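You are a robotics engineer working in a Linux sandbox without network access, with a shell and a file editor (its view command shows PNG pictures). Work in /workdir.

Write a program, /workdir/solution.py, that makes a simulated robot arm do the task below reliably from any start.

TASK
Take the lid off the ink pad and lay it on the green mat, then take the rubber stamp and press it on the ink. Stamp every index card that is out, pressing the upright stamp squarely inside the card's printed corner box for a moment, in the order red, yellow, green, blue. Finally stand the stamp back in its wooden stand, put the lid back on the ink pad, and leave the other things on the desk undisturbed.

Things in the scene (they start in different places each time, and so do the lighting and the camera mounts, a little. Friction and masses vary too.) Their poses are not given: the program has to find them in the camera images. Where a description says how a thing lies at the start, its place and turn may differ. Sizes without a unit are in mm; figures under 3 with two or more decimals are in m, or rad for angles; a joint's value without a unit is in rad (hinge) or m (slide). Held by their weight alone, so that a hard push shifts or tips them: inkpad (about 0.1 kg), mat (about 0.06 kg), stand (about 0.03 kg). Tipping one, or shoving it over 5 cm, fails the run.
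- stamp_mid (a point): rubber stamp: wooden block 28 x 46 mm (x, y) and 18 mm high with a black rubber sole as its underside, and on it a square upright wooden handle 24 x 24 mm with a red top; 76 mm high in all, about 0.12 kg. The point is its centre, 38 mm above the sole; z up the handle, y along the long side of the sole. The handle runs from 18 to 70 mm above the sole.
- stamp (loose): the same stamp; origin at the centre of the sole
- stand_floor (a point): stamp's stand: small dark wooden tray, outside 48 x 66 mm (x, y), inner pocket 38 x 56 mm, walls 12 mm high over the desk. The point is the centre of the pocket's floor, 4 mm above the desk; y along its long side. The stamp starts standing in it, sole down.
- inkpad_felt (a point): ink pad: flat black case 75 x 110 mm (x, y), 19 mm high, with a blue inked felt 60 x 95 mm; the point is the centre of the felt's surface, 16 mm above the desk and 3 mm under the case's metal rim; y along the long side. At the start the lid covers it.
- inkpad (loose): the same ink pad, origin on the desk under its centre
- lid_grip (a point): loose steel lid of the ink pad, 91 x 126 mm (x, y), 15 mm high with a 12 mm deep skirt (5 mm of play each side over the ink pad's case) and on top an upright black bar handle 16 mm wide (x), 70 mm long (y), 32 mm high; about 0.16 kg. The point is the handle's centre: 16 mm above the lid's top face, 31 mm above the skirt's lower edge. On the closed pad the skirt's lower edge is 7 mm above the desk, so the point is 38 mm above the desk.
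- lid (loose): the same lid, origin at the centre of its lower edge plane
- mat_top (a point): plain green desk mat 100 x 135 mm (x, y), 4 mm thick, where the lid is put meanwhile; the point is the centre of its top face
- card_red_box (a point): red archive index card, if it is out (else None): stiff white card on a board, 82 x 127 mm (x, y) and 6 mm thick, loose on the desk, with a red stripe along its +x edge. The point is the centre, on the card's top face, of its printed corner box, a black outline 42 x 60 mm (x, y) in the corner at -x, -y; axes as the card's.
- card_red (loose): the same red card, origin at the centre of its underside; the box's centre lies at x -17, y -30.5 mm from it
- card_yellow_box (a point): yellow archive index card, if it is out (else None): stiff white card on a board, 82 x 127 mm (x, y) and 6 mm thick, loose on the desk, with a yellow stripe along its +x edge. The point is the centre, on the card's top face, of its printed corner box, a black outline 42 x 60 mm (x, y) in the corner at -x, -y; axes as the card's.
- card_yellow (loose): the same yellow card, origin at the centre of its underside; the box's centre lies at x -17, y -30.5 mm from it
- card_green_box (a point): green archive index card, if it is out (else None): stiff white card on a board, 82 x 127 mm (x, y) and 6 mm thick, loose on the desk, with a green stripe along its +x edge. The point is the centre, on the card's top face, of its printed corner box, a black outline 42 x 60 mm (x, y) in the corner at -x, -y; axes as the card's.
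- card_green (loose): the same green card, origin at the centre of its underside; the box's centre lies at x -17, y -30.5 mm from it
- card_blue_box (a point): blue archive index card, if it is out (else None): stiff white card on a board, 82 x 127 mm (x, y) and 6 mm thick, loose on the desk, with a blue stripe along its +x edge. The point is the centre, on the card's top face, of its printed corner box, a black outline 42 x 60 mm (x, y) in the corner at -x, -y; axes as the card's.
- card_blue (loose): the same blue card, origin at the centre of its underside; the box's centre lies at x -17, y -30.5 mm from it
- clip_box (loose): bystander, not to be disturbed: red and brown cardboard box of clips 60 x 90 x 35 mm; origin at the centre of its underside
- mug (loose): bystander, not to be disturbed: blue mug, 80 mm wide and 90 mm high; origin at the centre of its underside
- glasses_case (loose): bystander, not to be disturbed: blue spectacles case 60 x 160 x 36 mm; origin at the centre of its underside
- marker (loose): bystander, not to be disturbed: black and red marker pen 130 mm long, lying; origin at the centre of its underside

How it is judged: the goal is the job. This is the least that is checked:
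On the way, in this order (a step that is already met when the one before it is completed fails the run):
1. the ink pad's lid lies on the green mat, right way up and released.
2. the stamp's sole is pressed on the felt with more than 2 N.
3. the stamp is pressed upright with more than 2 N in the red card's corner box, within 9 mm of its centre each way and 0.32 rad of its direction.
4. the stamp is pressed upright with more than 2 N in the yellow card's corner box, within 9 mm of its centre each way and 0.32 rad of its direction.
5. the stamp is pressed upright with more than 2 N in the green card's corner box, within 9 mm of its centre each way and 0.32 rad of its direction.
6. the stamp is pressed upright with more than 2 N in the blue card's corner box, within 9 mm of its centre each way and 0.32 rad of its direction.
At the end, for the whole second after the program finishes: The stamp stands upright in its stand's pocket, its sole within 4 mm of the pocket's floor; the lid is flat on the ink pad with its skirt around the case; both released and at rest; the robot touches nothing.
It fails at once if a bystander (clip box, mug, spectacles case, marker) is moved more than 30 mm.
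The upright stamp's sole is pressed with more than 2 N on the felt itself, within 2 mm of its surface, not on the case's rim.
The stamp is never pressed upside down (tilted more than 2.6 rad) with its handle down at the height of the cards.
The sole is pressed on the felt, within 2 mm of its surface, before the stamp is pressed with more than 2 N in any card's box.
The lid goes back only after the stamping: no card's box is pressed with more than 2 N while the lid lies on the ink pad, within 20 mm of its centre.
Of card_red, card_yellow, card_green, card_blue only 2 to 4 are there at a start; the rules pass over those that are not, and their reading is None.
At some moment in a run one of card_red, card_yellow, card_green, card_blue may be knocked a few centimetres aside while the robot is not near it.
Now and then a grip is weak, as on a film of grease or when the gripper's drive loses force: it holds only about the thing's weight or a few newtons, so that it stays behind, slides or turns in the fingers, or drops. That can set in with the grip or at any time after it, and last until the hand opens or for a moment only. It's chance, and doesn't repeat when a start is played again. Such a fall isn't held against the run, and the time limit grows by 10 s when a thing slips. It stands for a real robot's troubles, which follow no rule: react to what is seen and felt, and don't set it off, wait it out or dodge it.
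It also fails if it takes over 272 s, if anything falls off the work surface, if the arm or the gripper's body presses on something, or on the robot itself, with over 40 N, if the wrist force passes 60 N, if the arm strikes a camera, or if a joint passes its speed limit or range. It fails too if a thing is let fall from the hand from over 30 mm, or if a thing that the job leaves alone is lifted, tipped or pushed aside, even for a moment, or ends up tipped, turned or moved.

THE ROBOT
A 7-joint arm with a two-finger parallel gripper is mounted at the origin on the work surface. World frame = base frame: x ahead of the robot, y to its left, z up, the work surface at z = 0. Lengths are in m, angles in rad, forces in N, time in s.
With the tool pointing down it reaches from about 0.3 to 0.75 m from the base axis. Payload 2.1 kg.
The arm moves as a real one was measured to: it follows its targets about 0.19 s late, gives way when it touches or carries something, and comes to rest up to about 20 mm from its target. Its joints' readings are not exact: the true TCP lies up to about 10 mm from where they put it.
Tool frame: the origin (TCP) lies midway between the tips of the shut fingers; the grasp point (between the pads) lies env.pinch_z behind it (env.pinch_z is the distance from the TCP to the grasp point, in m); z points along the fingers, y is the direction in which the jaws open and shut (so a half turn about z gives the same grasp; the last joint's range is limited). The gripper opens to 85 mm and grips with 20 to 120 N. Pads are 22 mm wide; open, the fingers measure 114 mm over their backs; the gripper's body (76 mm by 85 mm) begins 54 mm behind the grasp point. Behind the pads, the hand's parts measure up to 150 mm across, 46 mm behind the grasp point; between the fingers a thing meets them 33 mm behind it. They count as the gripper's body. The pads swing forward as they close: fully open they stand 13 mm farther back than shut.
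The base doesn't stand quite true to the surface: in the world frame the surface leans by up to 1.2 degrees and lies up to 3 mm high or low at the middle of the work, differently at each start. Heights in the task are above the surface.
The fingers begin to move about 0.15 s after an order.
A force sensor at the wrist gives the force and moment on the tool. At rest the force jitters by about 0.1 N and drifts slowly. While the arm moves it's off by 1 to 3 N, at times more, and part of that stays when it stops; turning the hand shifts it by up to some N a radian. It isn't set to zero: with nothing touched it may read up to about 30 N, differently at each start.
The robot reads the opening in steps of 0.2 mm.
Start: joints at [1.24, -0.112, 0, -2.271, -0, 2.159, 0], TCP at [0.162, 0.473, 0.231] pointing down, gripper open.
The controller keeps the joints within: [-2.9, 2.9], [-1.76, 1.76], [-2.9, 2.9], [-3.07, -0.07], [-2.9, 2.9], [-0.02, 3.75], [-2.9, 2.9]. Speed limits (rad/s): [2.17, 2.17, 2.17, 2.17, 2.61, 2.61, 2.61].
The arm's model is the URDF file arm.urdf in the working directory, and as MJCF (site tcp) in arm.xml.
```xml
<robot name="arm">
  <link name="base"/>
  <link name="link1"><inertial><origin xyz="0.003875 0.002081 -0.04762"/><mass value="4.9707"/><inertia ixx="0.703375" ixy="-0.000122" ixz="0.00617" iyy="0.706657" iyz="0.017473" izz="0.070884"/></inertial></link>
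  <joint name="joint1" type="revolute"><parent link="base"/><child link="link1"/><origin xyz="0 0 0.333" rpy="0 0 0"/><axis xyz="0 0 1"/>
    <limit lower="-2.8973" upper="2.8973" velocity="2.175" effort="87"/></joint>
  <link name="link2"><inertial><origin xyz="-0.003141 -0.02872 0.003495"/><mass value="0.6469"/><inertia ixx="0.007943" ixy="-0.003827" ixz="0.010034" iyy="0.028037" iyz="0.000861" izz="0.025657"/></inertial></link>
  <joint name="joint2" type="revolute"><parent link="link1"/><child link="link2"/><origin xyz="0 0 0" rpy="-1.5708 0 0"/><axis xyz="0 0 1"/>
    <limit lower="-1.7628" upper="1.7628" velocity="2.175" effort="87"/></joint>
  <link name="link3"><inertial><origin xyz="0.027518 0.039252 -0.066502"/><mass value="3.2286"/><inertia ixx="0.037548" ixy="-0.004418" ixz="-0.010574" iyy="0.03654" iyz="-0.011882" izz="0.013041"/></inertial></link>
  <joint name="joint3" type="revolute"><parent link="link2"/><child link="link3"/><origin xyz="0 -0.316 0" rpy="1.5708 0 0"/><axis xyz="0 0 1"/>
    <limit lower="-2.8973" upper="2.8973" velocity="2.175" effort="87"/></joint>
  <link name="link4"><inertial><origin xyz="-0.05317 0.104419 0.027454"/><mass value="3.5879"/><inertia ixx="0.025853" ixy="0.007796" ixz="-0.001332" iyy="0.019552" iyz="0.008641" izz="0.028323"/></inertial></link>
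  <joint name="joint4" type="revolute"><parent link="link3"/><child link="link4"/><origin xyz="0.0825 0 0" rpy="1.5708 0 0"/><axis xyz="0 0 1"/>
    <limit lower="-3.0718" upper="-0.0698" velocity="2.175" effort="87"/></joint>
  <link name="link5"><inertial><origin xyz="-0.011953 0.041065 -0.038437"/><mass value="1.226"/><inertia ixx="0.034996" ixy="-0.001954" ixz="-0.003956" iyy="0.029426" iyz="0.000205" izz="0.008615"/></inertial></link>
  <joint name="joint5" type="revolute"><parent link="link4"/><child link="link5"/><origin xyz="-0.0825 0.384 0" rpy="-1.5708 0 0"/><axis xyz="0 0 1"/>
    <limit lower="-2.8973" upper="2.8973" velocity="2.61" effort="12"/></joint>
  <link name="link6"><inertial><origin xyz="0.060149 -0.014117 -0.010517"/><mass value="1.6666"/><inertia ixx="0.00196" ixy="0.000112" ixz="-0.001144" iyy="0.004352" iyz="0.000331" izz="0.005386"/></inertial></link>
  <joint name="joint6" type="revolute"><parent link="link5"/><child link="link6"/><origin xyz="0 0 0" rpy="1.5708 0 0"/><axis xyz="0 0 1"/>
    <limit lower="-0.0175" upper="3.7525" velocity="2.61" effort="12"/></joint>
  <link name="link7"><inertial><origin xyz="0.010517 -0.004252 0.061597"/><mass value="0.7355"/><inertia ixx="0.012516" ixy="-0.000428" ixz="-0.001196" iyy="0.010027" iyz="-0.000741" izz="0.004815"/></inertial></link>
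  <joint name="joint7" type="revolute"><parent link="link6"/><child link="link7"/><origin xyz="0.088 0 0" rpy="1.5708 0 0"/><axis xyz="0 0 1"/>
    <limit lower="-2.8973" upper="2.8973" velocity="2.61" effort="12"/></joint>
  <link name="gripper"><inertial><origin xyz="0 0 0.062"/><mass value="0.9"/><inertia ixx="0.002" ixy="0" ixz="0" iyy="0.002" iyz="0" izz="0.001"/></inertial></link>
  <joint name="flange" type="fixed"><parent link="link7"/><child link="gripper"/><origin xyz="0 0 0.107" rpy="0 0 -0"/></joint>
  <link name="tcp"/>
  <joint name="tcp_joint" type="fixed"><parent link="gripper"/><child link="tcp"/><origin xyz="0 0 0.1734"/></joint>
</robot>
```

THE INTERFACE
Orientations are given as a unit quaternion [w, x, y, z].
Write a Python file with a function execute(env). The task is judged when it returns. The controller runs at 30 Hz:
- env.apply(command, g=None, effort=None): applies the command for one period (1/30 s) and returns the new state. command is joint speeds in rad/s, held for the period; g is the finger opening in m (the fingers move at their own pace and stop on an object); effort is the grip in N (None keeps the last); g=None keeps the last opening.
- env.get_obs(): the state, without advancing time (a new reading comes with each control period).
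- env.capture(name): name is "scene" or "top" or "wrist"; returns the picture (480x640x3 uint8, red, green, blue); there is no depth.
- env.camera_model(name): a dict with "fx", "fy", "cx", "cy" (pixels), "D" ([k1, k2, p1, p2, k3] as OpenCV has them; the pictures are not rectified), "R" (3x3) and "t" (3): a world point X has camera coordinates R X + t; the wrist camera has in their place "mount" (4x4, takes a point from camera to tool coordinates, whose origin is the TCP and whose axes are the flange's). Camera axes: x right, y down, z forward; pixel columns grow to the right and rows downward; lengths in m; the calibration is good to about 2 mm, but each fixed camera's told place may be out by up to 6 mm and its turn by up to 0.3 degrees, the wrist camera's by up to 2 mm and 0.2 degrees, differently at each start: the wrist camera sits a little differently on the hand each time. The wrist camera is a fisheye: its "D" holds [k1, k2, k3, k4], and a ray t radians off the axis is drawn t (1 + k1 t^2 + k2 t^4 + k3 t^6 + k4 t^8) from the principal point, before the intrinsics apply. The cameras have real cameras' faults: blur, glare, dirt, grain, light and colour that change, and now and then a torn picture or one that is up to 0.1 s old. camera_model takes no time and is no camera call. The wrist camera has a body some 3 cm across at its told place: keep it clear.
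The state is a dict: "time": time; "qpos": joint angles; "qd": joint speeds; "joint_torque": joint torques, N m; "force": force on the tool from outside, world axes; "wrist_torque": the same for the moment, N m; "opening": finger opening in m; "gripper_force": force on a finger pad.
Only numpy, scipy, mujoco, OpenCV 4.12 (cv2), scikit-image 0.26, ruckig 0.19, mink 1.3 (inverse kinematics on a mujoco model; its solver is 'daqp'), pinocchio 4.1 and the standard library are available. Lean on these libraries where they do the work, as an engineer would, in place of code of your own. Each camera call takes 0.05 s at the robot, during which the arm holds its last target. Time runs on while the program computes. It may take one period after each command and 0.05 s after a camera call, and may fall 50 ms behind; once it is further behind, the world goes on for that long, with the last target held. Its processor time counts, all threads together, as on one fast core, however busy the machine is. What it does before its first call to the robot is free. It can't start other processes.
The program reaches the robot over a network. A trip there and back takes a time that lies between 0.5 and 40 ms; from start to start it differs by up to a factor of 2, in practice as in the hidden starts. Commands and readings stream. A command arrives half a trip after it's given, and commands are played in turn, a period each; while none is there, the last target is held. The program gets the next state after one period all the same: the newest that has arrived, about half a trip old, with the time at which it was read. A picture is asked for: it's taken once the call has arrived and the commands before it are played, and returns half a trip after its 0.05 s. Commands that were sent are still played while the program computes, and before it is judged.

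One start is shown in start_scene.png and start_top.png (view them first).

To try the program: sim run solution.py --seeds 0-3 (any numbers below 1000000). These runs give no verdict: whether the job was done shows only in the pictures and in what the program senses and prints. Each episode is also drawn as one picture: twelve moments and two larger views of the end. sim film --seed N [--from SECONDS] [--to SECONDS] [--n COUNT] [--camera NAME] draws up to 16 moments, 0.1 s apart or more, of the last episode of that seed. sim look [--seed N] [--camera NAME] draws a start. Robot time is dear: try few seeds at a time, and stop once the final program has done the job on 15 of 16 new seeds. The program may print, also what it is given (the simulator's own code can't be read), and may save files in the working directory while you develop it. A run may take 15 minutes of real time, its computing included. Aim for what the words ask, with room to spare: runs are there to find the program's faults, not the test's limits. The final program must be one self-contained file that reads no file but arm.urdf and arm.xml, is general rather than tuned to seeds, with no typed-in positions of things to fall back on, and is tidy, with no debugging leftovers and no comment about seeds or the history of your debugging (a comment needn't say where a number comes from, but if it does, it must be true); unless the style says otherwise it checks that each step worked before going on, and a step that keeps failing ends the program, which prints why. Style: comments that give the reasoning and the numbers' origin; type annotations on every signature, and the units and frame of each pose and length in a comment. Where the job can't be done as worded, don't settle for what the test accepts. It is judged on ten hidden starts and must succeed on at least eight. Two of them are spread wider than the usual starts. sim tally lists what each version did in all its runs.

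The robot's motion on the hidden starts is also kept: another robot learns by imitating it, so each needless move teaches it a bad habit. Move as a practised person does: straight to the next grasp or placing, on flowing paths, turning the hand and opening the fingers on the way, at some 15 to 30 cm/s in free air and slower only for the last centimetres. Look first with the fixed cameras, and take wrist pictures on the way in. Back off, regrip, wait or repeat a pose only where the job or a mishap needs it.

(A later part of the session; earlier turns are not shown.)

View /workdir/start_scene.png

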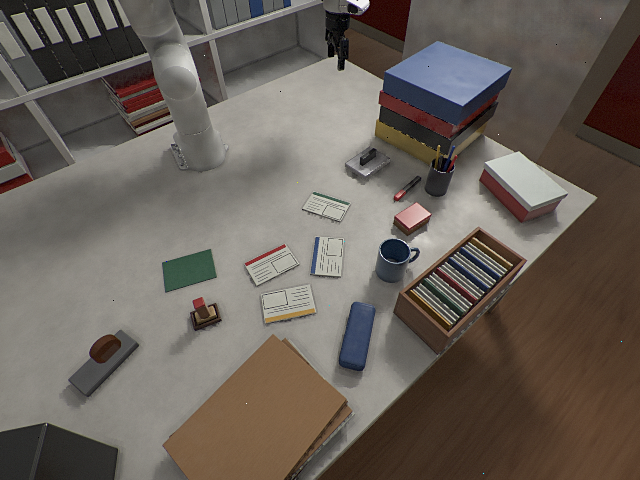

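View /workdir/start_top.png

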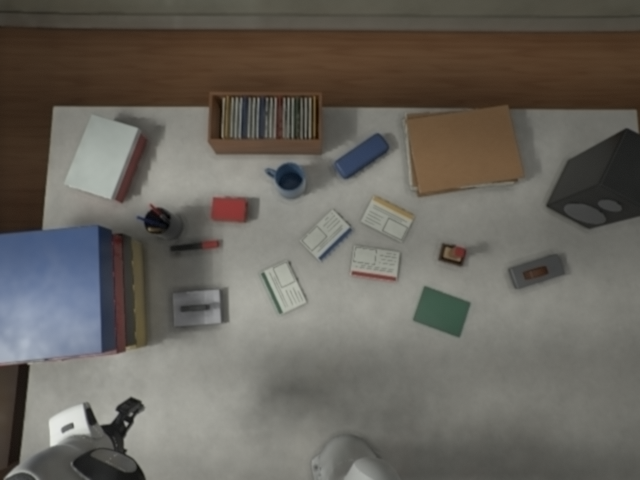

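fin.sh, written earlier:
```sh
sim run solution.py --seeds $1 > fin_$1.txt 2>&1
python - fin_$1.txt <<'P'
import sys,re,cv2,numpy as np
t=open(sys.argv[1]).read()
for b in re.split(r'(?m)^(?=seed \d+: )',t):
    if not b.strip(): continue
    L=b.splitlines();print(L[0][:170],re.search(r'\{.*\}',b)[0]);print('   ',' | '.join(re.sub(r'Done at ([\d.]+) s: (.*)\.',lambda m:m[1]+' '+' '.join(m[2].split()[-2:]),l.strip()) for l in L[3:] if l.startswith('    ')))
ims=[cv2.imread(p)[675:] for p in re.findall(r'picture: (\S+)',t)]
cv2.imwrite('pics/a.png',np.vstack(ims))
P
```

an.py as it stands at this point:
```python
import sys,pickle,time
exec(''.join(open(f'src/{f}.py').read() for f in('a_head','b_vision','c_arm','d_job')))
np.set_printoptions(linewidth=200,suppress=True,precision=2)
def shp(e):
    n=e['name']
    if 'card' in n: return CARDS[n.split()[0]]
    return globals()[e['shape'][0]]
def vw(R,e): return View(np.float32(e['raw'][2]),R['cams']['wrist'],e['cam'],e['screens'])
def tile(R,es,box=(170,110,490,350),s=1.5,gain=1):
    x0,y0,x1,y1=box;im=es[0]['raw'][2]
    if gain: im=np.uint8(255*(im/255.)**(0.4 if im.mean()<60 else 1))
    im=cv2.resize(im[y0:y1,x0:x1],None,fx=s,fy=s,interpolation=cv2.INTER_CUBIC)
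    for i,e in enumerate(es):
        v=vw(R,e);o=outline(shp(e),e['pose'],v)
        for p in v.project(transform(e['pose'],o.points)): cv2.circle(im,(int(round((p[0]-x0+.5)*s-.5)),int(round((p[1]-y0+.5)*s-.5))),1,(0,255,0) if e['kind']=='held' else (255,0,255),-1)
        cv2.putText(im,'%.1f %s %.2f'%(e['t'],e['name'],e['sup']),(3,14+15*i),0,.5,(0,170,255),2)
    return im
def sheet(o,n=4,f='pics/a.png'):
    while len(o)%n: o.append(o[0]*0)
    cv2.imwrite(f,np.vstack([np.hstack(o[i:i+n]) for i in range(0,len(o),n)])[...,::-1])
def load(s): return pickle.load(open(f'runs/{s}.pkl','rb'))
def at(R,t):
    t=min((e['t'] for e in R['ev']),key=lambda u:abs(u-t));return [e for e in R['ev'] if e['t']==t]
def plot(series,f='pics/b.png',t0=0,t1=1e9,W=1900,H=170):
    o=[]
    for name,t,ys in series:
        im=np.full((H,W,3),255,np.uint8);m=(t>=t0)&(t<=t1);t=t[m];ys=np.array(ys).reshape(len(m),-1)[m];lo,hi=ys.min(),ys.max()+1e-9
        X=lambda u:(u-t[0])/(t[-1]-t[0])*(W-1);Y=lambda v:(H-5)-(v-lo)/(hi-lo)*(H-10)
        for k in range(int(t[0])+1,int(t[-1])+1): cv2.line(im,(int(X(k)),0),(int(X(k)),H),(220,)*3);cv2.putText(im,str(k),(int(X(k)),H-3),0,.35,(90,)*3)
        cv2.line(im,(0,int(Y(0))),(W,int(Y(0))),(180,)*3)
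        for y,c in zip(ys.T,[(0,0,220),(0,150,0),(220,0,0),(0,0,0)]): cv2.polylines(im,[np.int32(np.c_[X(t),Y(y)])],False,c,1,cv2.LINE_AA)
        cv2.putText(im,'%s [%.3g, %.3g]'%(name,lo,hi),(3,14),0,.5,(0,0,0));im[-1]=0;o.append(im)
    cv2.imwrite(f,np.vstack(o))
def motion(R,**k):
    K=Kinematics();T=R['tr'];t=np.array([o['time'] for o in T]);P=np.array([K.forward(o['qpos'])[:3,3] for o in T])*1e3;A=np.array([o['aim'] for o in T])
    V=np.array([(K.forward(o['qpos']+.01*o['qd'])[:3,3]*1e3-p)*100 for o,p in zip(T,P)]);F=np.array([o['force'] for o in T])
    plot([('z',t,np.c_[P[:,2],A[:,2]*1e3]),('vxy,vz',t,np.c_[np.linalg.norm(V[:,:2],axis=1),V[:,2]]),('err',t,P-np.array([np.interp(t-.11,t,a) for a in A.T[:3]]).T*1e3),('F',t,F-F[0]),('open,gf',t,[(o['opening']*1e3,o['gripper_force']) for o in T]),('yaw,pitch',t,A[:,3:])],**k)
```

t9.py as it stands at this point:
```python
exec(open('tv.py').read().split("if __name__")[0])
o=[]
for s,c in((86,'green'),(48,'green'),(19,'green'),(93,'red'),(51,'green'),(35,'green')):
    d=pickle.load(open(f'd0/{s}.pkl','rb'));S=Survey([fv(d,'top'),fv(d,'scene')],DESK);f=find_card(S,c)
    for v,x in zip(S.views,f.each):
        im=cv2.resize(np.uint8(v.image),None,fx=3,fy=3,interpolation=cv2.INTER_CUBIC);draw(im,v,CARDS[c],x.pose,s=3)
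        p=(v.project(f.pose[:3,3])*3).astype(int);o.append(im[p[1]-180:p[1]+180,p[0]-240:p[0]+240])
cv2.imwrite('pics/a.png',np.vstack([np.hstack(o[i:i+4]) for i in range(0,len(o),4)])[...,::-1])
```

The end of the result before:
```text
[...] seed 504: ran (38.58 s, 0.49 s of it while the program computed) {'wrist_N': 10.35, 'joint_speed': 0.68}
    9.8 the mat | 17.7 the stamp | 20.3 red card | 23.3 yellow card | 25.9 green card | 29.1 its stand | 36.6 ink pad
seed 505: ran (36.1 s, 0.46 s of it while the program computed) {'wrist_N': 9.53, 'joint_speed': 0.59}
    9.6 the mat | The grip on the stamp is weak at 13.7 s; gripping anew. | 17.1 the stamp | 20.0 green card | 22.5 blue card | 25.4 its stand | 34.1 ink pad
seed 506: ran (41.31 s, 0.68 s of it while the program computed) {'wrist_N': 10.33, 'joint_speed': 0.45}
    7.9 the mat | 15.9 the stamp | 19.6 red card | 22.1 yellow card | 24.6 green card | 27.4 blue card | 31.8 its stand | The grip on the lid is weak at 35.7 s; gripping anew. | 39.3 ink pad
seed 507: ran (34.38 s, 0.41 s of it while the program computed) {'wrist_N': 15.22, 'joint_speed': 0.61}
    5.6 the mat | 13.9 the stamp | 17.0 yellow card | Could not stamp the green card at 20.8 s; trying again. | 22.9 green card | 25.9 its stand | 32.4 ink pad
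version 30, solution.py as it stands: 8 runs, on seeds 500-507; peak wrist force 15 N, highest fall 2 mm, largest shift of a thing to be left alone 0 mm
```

```bash
cd /workdir && export OMP_NUM_THREADS=1; sh fin.sh 508-511; cp pics/a.png pics/f3.png; sh fin.sh 512-515; cp pics/a.png pics/f4.png; sim tally | tail -1; python - <<'E'
import subprocess,re,cv2,numpy as np
o=[];ends=[]
def film(s,a,b,cam): return cv2.imread(subprocess.run(f'sim film --seed {s} --from {a:.1f} --to {b:.1f} --n 2 --camera {cam}',shell=True,capture_output=True,text=True).stdout.split()[-1])
for f in ('500-503','504-507','508-511','512-515'):
    for b in re.split(r'(?m)^(?=seed \d+: )',open(f'fin_{f}.txt').read()):
        m=re.match(r'seed (\d+): \w+ \(([\d.]+)',b)
        if not m: continue
        for t,c in re.findall(r'Done at ([\d.]+) s: (?:stamp the (\w+)|ink|lay)',b):
            t=float(t)-(.2 if c else .15);im=film(m[1],t,t+.1,'wrist')[175:285,245:375];im=cv2.resize(im,None,fx=1.45,fy=1.45,interpolation=cv2.INTER_CUBIC);cv2.putText(im,m[1]+' '+c,(2,14),0,.5,(0,0,255),1);o.append(im)
        im=film(m[1],0,float(m[2]),'scene');ends.append(im[90:350,700:1100]);cv2.putText(ends[-1],m[1],(2,14),0,.5,(0,0,255),1)
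while len(o)%10:o.append(o[0]*0)
cv2.imwrite('pics/b.png',np.vstack([np.hstack(o[i:i+10]) for i in range(0,len(o),10)]))
cv2.imwrite('pics/c.png',cv2.resize(np.vstack([np.hstack(ends[i:i+4]) for i in range(0,16,4)]),None,fx=1.2,fy=1.2,interpolation=cv2.INTER_CUBIC))
cv2.imwrite('pics/a.png',np.hstack([cv2.imread(f'pics/f{i}.png')[:,680:1130] for i in (1,2,3,4)]))
E
```

View /workdir/pics/b.png

View /workdir/pics/c.png

View /workdir/pics/a.png

```text
seed 508: ran (37.87 s, 0.51 s of it while the program computed) {'wrist_N': 17.87, 'joint_speed': 0.51}
    The grip on the lid is weak at 3.9 s; gripping anew. | 8.8 the mat | 15.0 the stamp | 17.3 red card | 20.3 yellow card | 22.8 green card | 26.1 blue card | 28.7 its stand | 35.9 ink pad
seed 509: ran (36.95 s, 0.36 s of it while the program computed) {'wrist_N': 14.54, 'joint_speed': 0.58}
    7.6 the mat | 15.6 the stamp | 18.4 red card | 21.3 yellow card | 25.2 blue card | 28.8 its stand | 35.0 ink pad
seed 510: ran (33.62 s, 0.55 s of it while the program computed) {'wrist_N': 9.76, 'joint_speed': 0.6}
    9.4 the mat | 15.9 the stamp | 18.9 yellow card | 21.4 blue card | 24.4 its stand | 31.7 ink pad
seed 511: ran (36.26 s, 0.42 s of it while the program computed) {'wrist_N': 12.44, 'joint_speed': 0.62}
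    7.5 the mat | 15.2 the stamp | 18.3 yellow card | 21.2 green card | 24.8 blue card | 28.2 its stand | 34.3 ink pad
seed 512: ran (34.13 s, 0.46 s of it while the program computed) {'wrist_N': 13.81, 'joint_speed': 0.55}
    5.8 the mat | 13.9 the stamp | 16.7 yellow card | 19.4 green card | 22.1 blue card | 25.5 its stand | 32.2 ink pad
seed 513: ran (39.38 s, 0.75 s of it while the program computed) {'wrist_N': 12.18, 'joint_speed': 0.62}
    8.2 the mat | 16.6 the stamp | 19.8 red card | 22.2 yellow card | 25.2 green card | 27.8 blue card | 30.7 its stand | 37.4 ink pad
seed 514: ran (36.91 s, 0.51 s of it while the program computed) {'wrist_N': 10.7, 'joint_speed': 0.64}
    8.6 the mat | 15.8 the stamp | 18.5 yellow card | 21.4 green card | 24.0 blue card | 29.1 its stand | 34.9 ink pad
seed 515: ran (32.05 s, 0.34 s of it while the program computed) {'wrist_N': 8.87, 'joint_speed': 0.62}
    7.9 the mat | 14.2 the stamp | 16.6 yellow card | 19.7 green card | 23.2 its stand | 30.1 ink pad
version 30, solution.py as it stands: 16 runs, on seeds 500-515; peak wrist force 18 N, highest fall 2 mm, largest shift of a thing to be left alone 0 mm
```

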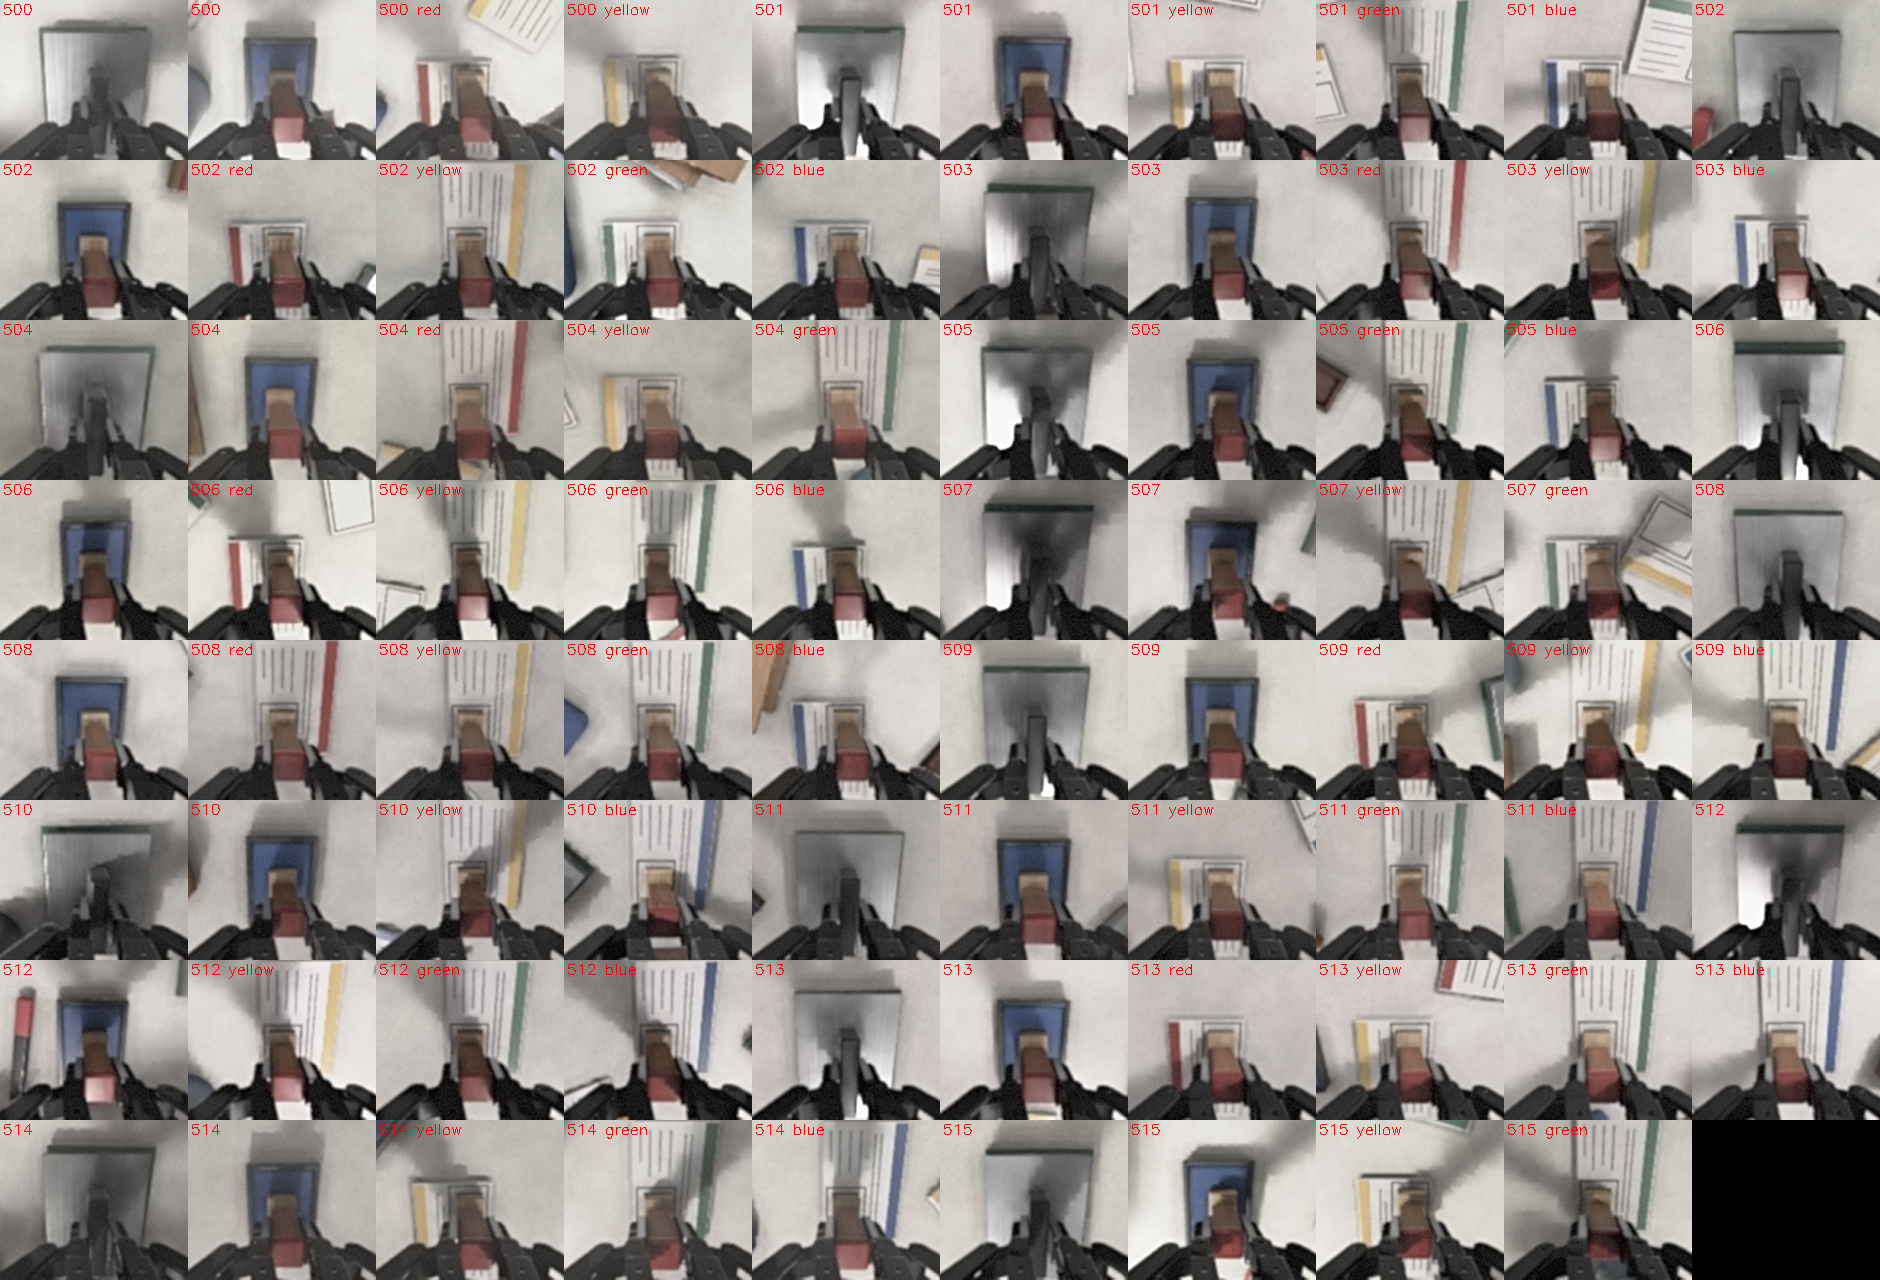

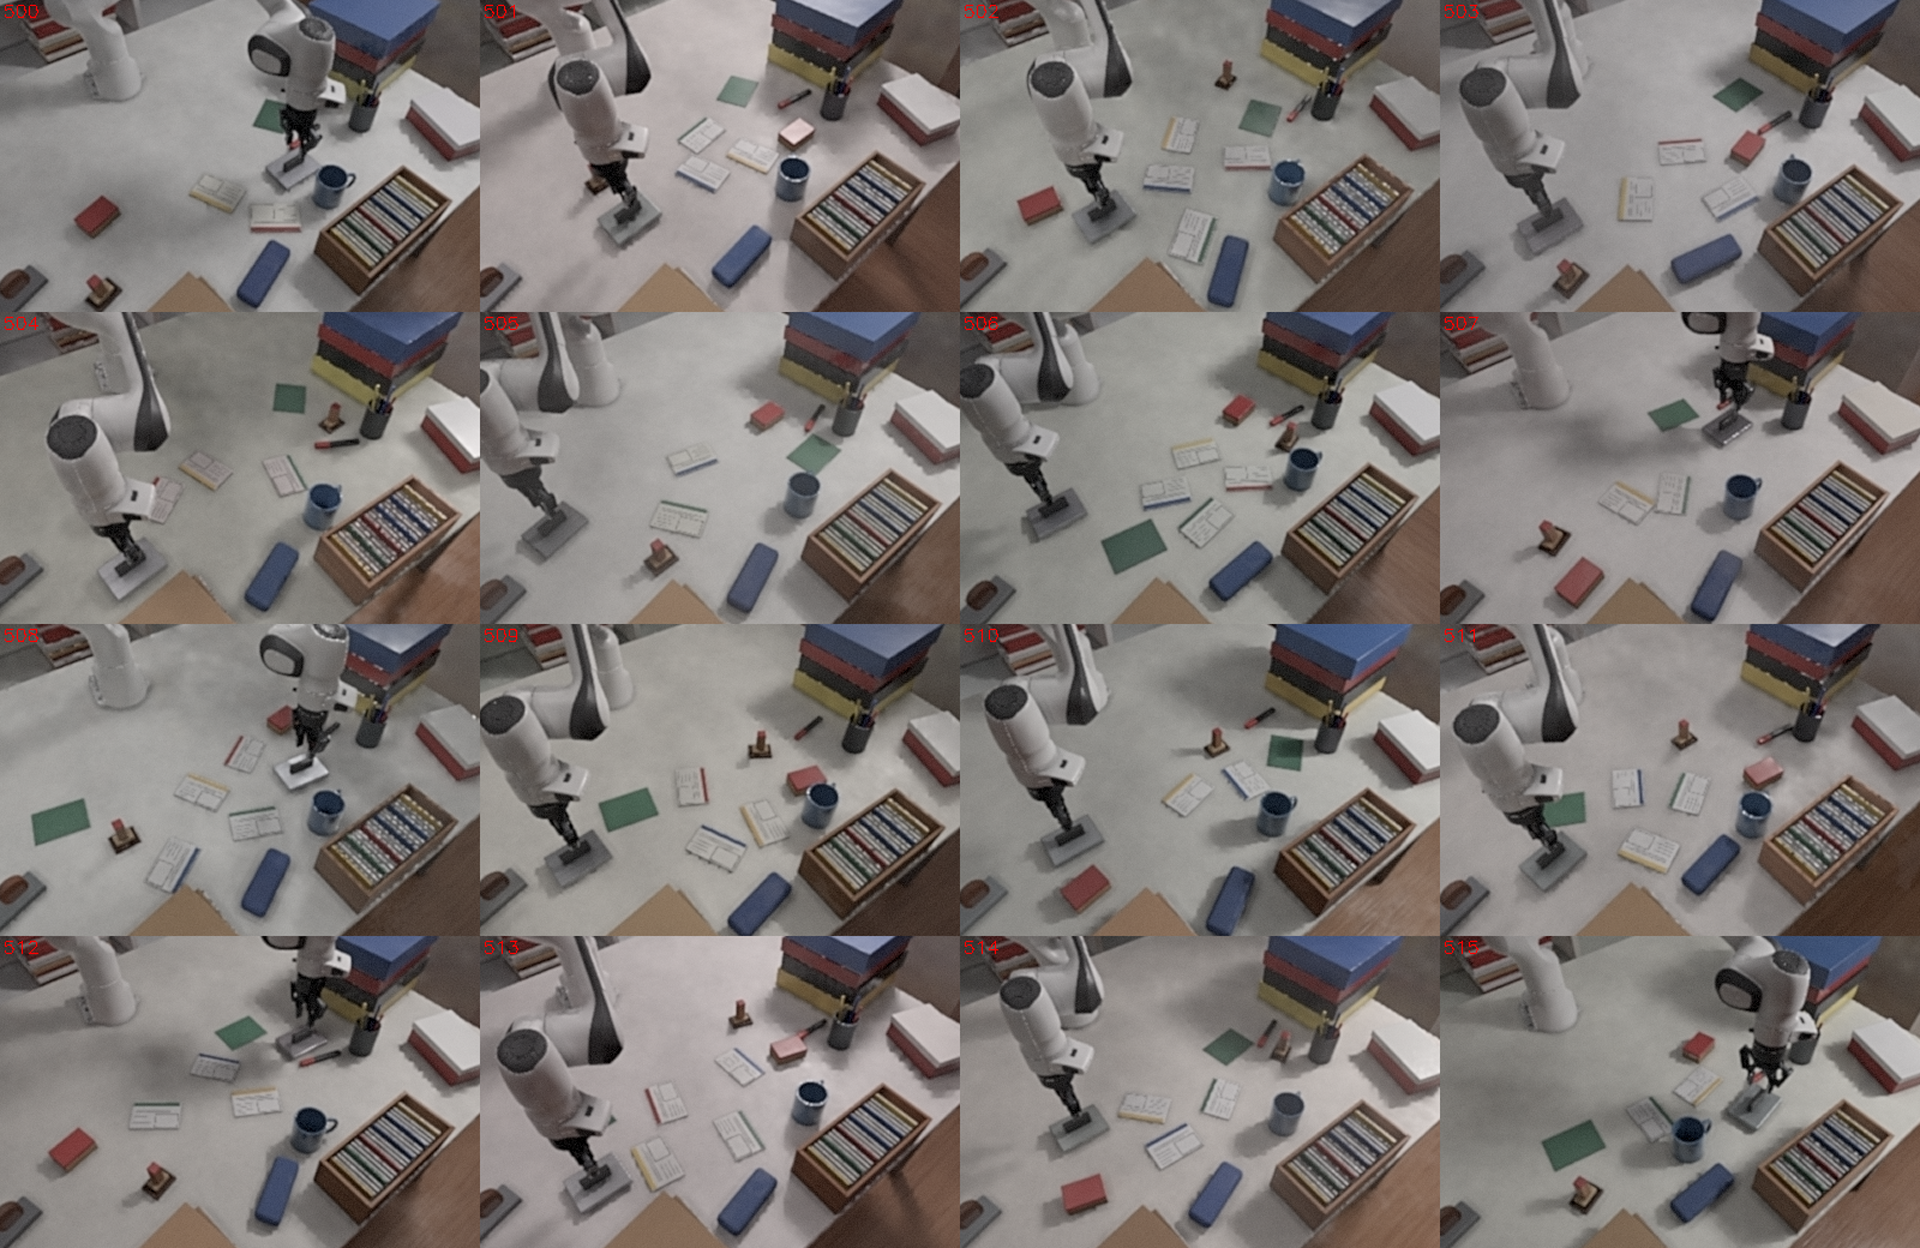

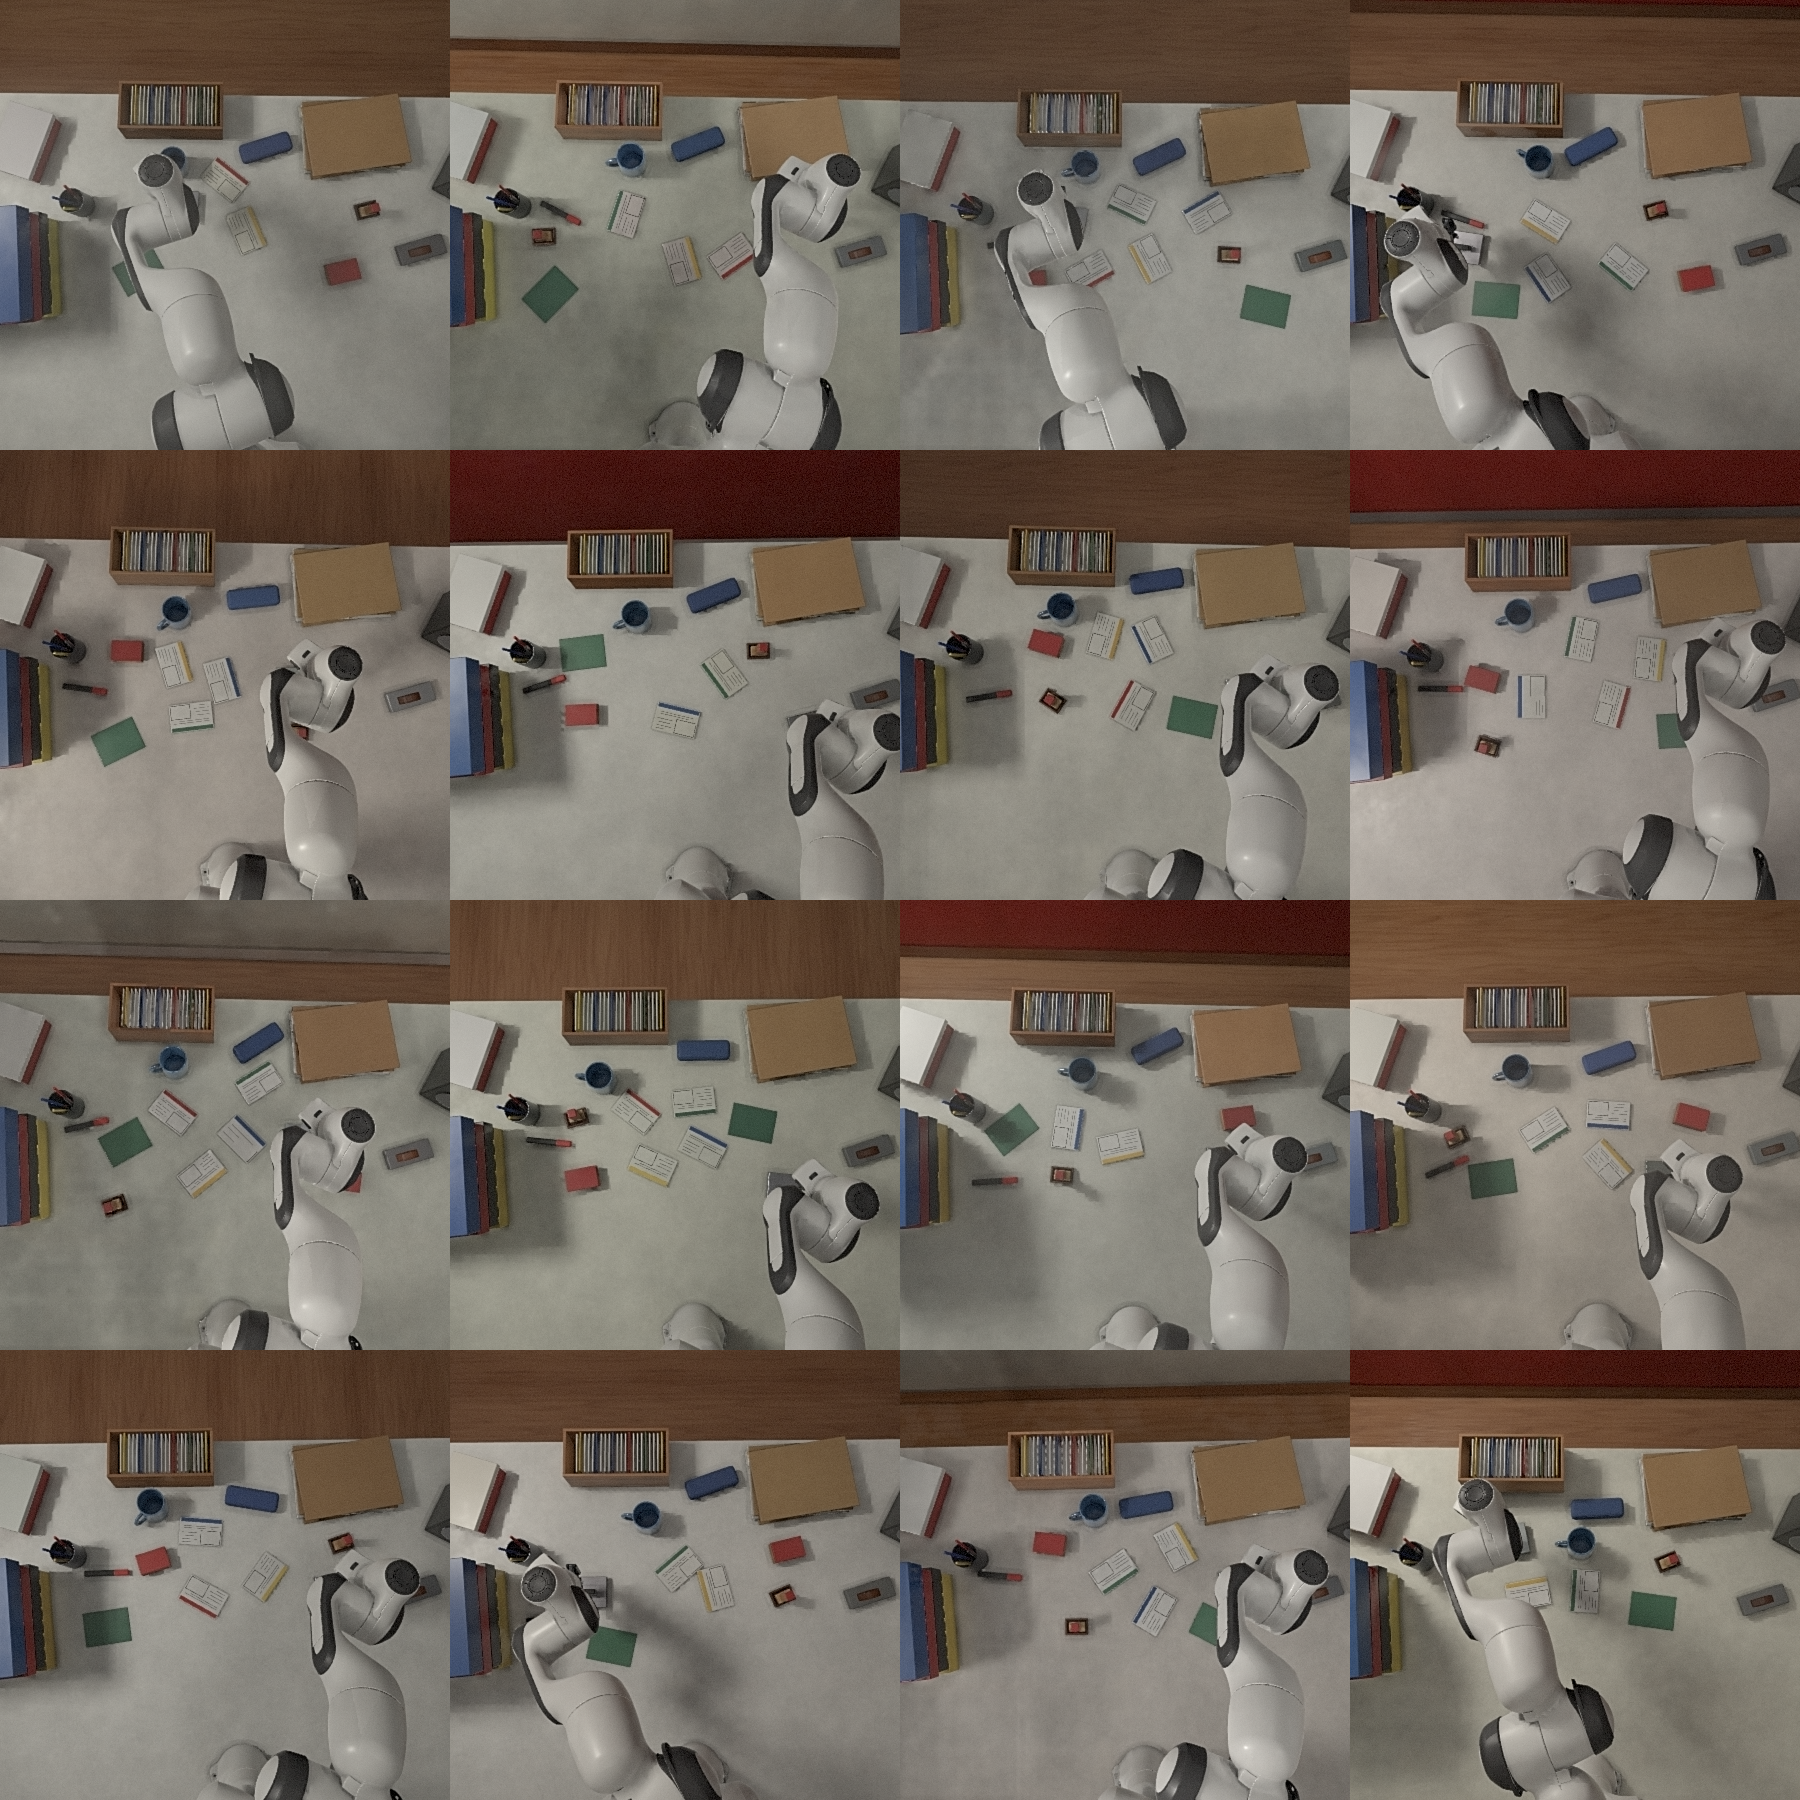

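```bash
cd /workdir && a=$(sim film --seed 507 --from 17 --to 22.8 --n 12 --camera scene | sed 's/picture: //'); cp $a pics/b.png; b=$(sim film --seed 501 --from 29.5 --to 30.5 --n 2 --camera scene | sed 's/picture: //'); python -c "
import cv2,numpy as np
cv2.imwrite('pics/a.png',np.vstack([cv2.imread('pics/b.png'),cv2.imread('$b')]))"; md5sum solution.py; grep -nE "open\(|from_xml" solution.py
```

View /workdir/pics/a.png

```text
8e9443d5ae5f97a7f2ffd2bf7abacb57  solution.py
671:        self.model = mujoco.MjModel.from_xml_path("arm.xml")
```

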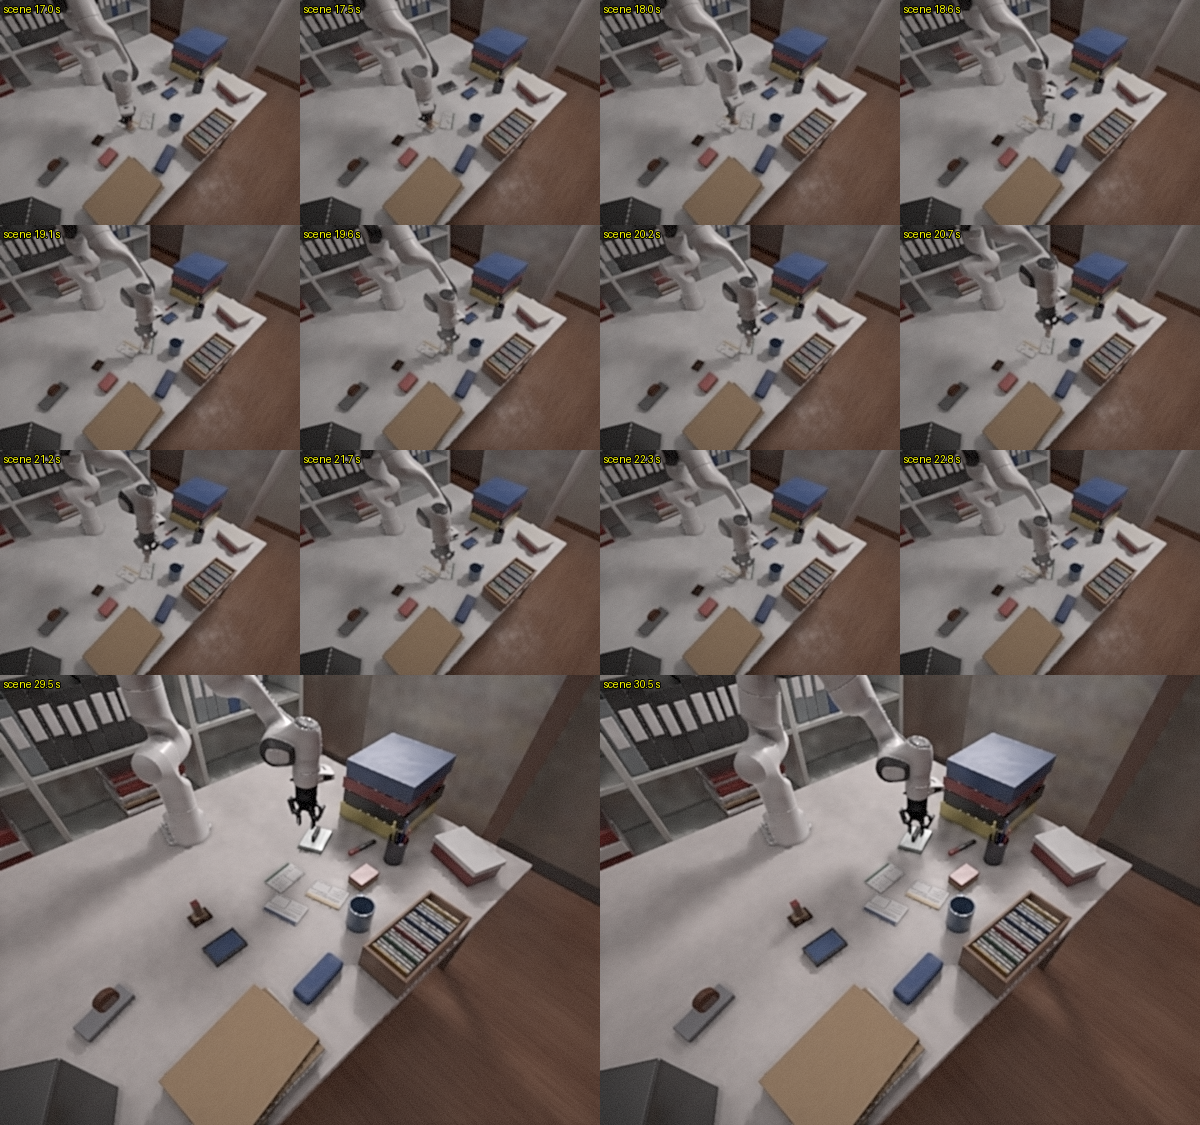

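```bash
cd /workdir && md5sum solution.py && wc -l solution.py && sim tally | tail -40
```

```text
8e9443d5ae5f97a7f2ffd2bf7abacb57  solution.py
1657 solution.py
versions 1-18: 138 runs
version 19, dev.py: 1 runs, on seeds 203; peak wrist force 10 N, highest fall 0 mm, largest shift of a thing to be left alone 0 mm
version 20, dev.py: 5 runs, on seeds 64,66,84,203,308; peak wrist force 13 N, highest fall 0 mm, largest shift of a thing to be left alone 7 mm
version 21, solution.py: 16 runs, on seeds 300-315; peak wrist force 15 N, highest fall 2 mm, largest shift of a thing to be left alone 7 mm
version 22, dev.py: 3 runs, on seeds 54,72,308; peak wrist force 12 N, highest fall 0 mm, largest shift of a thing to be left alone 4 mm
version 23, dev.py: 1 runs, on seeds 107; peak wrist force 10 N, highest fall 35 mm, largest shift of a thing to be left alone 0 mm
version 24, dev.py: 2 runs, on seeds 107-108; peak wrist force 10 N, highest fall 39 mm, largest shift of a thing to be left alone 0 mm
version 25, dev.py: 2 runs, on seeds 108-109; peak wrist force 13 N, highest fall 83 mm, largest shift of a thing to be left alone 34 mm
version 26, solution.py: 16 runs, on seeds 400-415; peak wrist force 15 N, highest fall 2 mm, largest shift of a thing to be left alone 0 mm
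version 27, dev.py: 1 runs, on seeds 409; peak wrist force 12 N, highest fall 0 mm, largest shift of a thing to be left alone 0 mm
version 28, dev.py: 4 runs, on seeds 5,203,308,409; peak wrist force 14 N, highest fall 0 mm, largest shift of a thing to be left alone 0 mm
version 29, dev.py: 1 runs, on seeds 409; peak wrist force 12 N, highest fall 0 mm, largest shift of a thing to be left alone 0 mm
version 30, solution.py as it stands: 16 runs, on seeds 500-515; peak wrist force 18 N, highest fall 2 mm, largest shift of a thing to be left alone 0 mm
```

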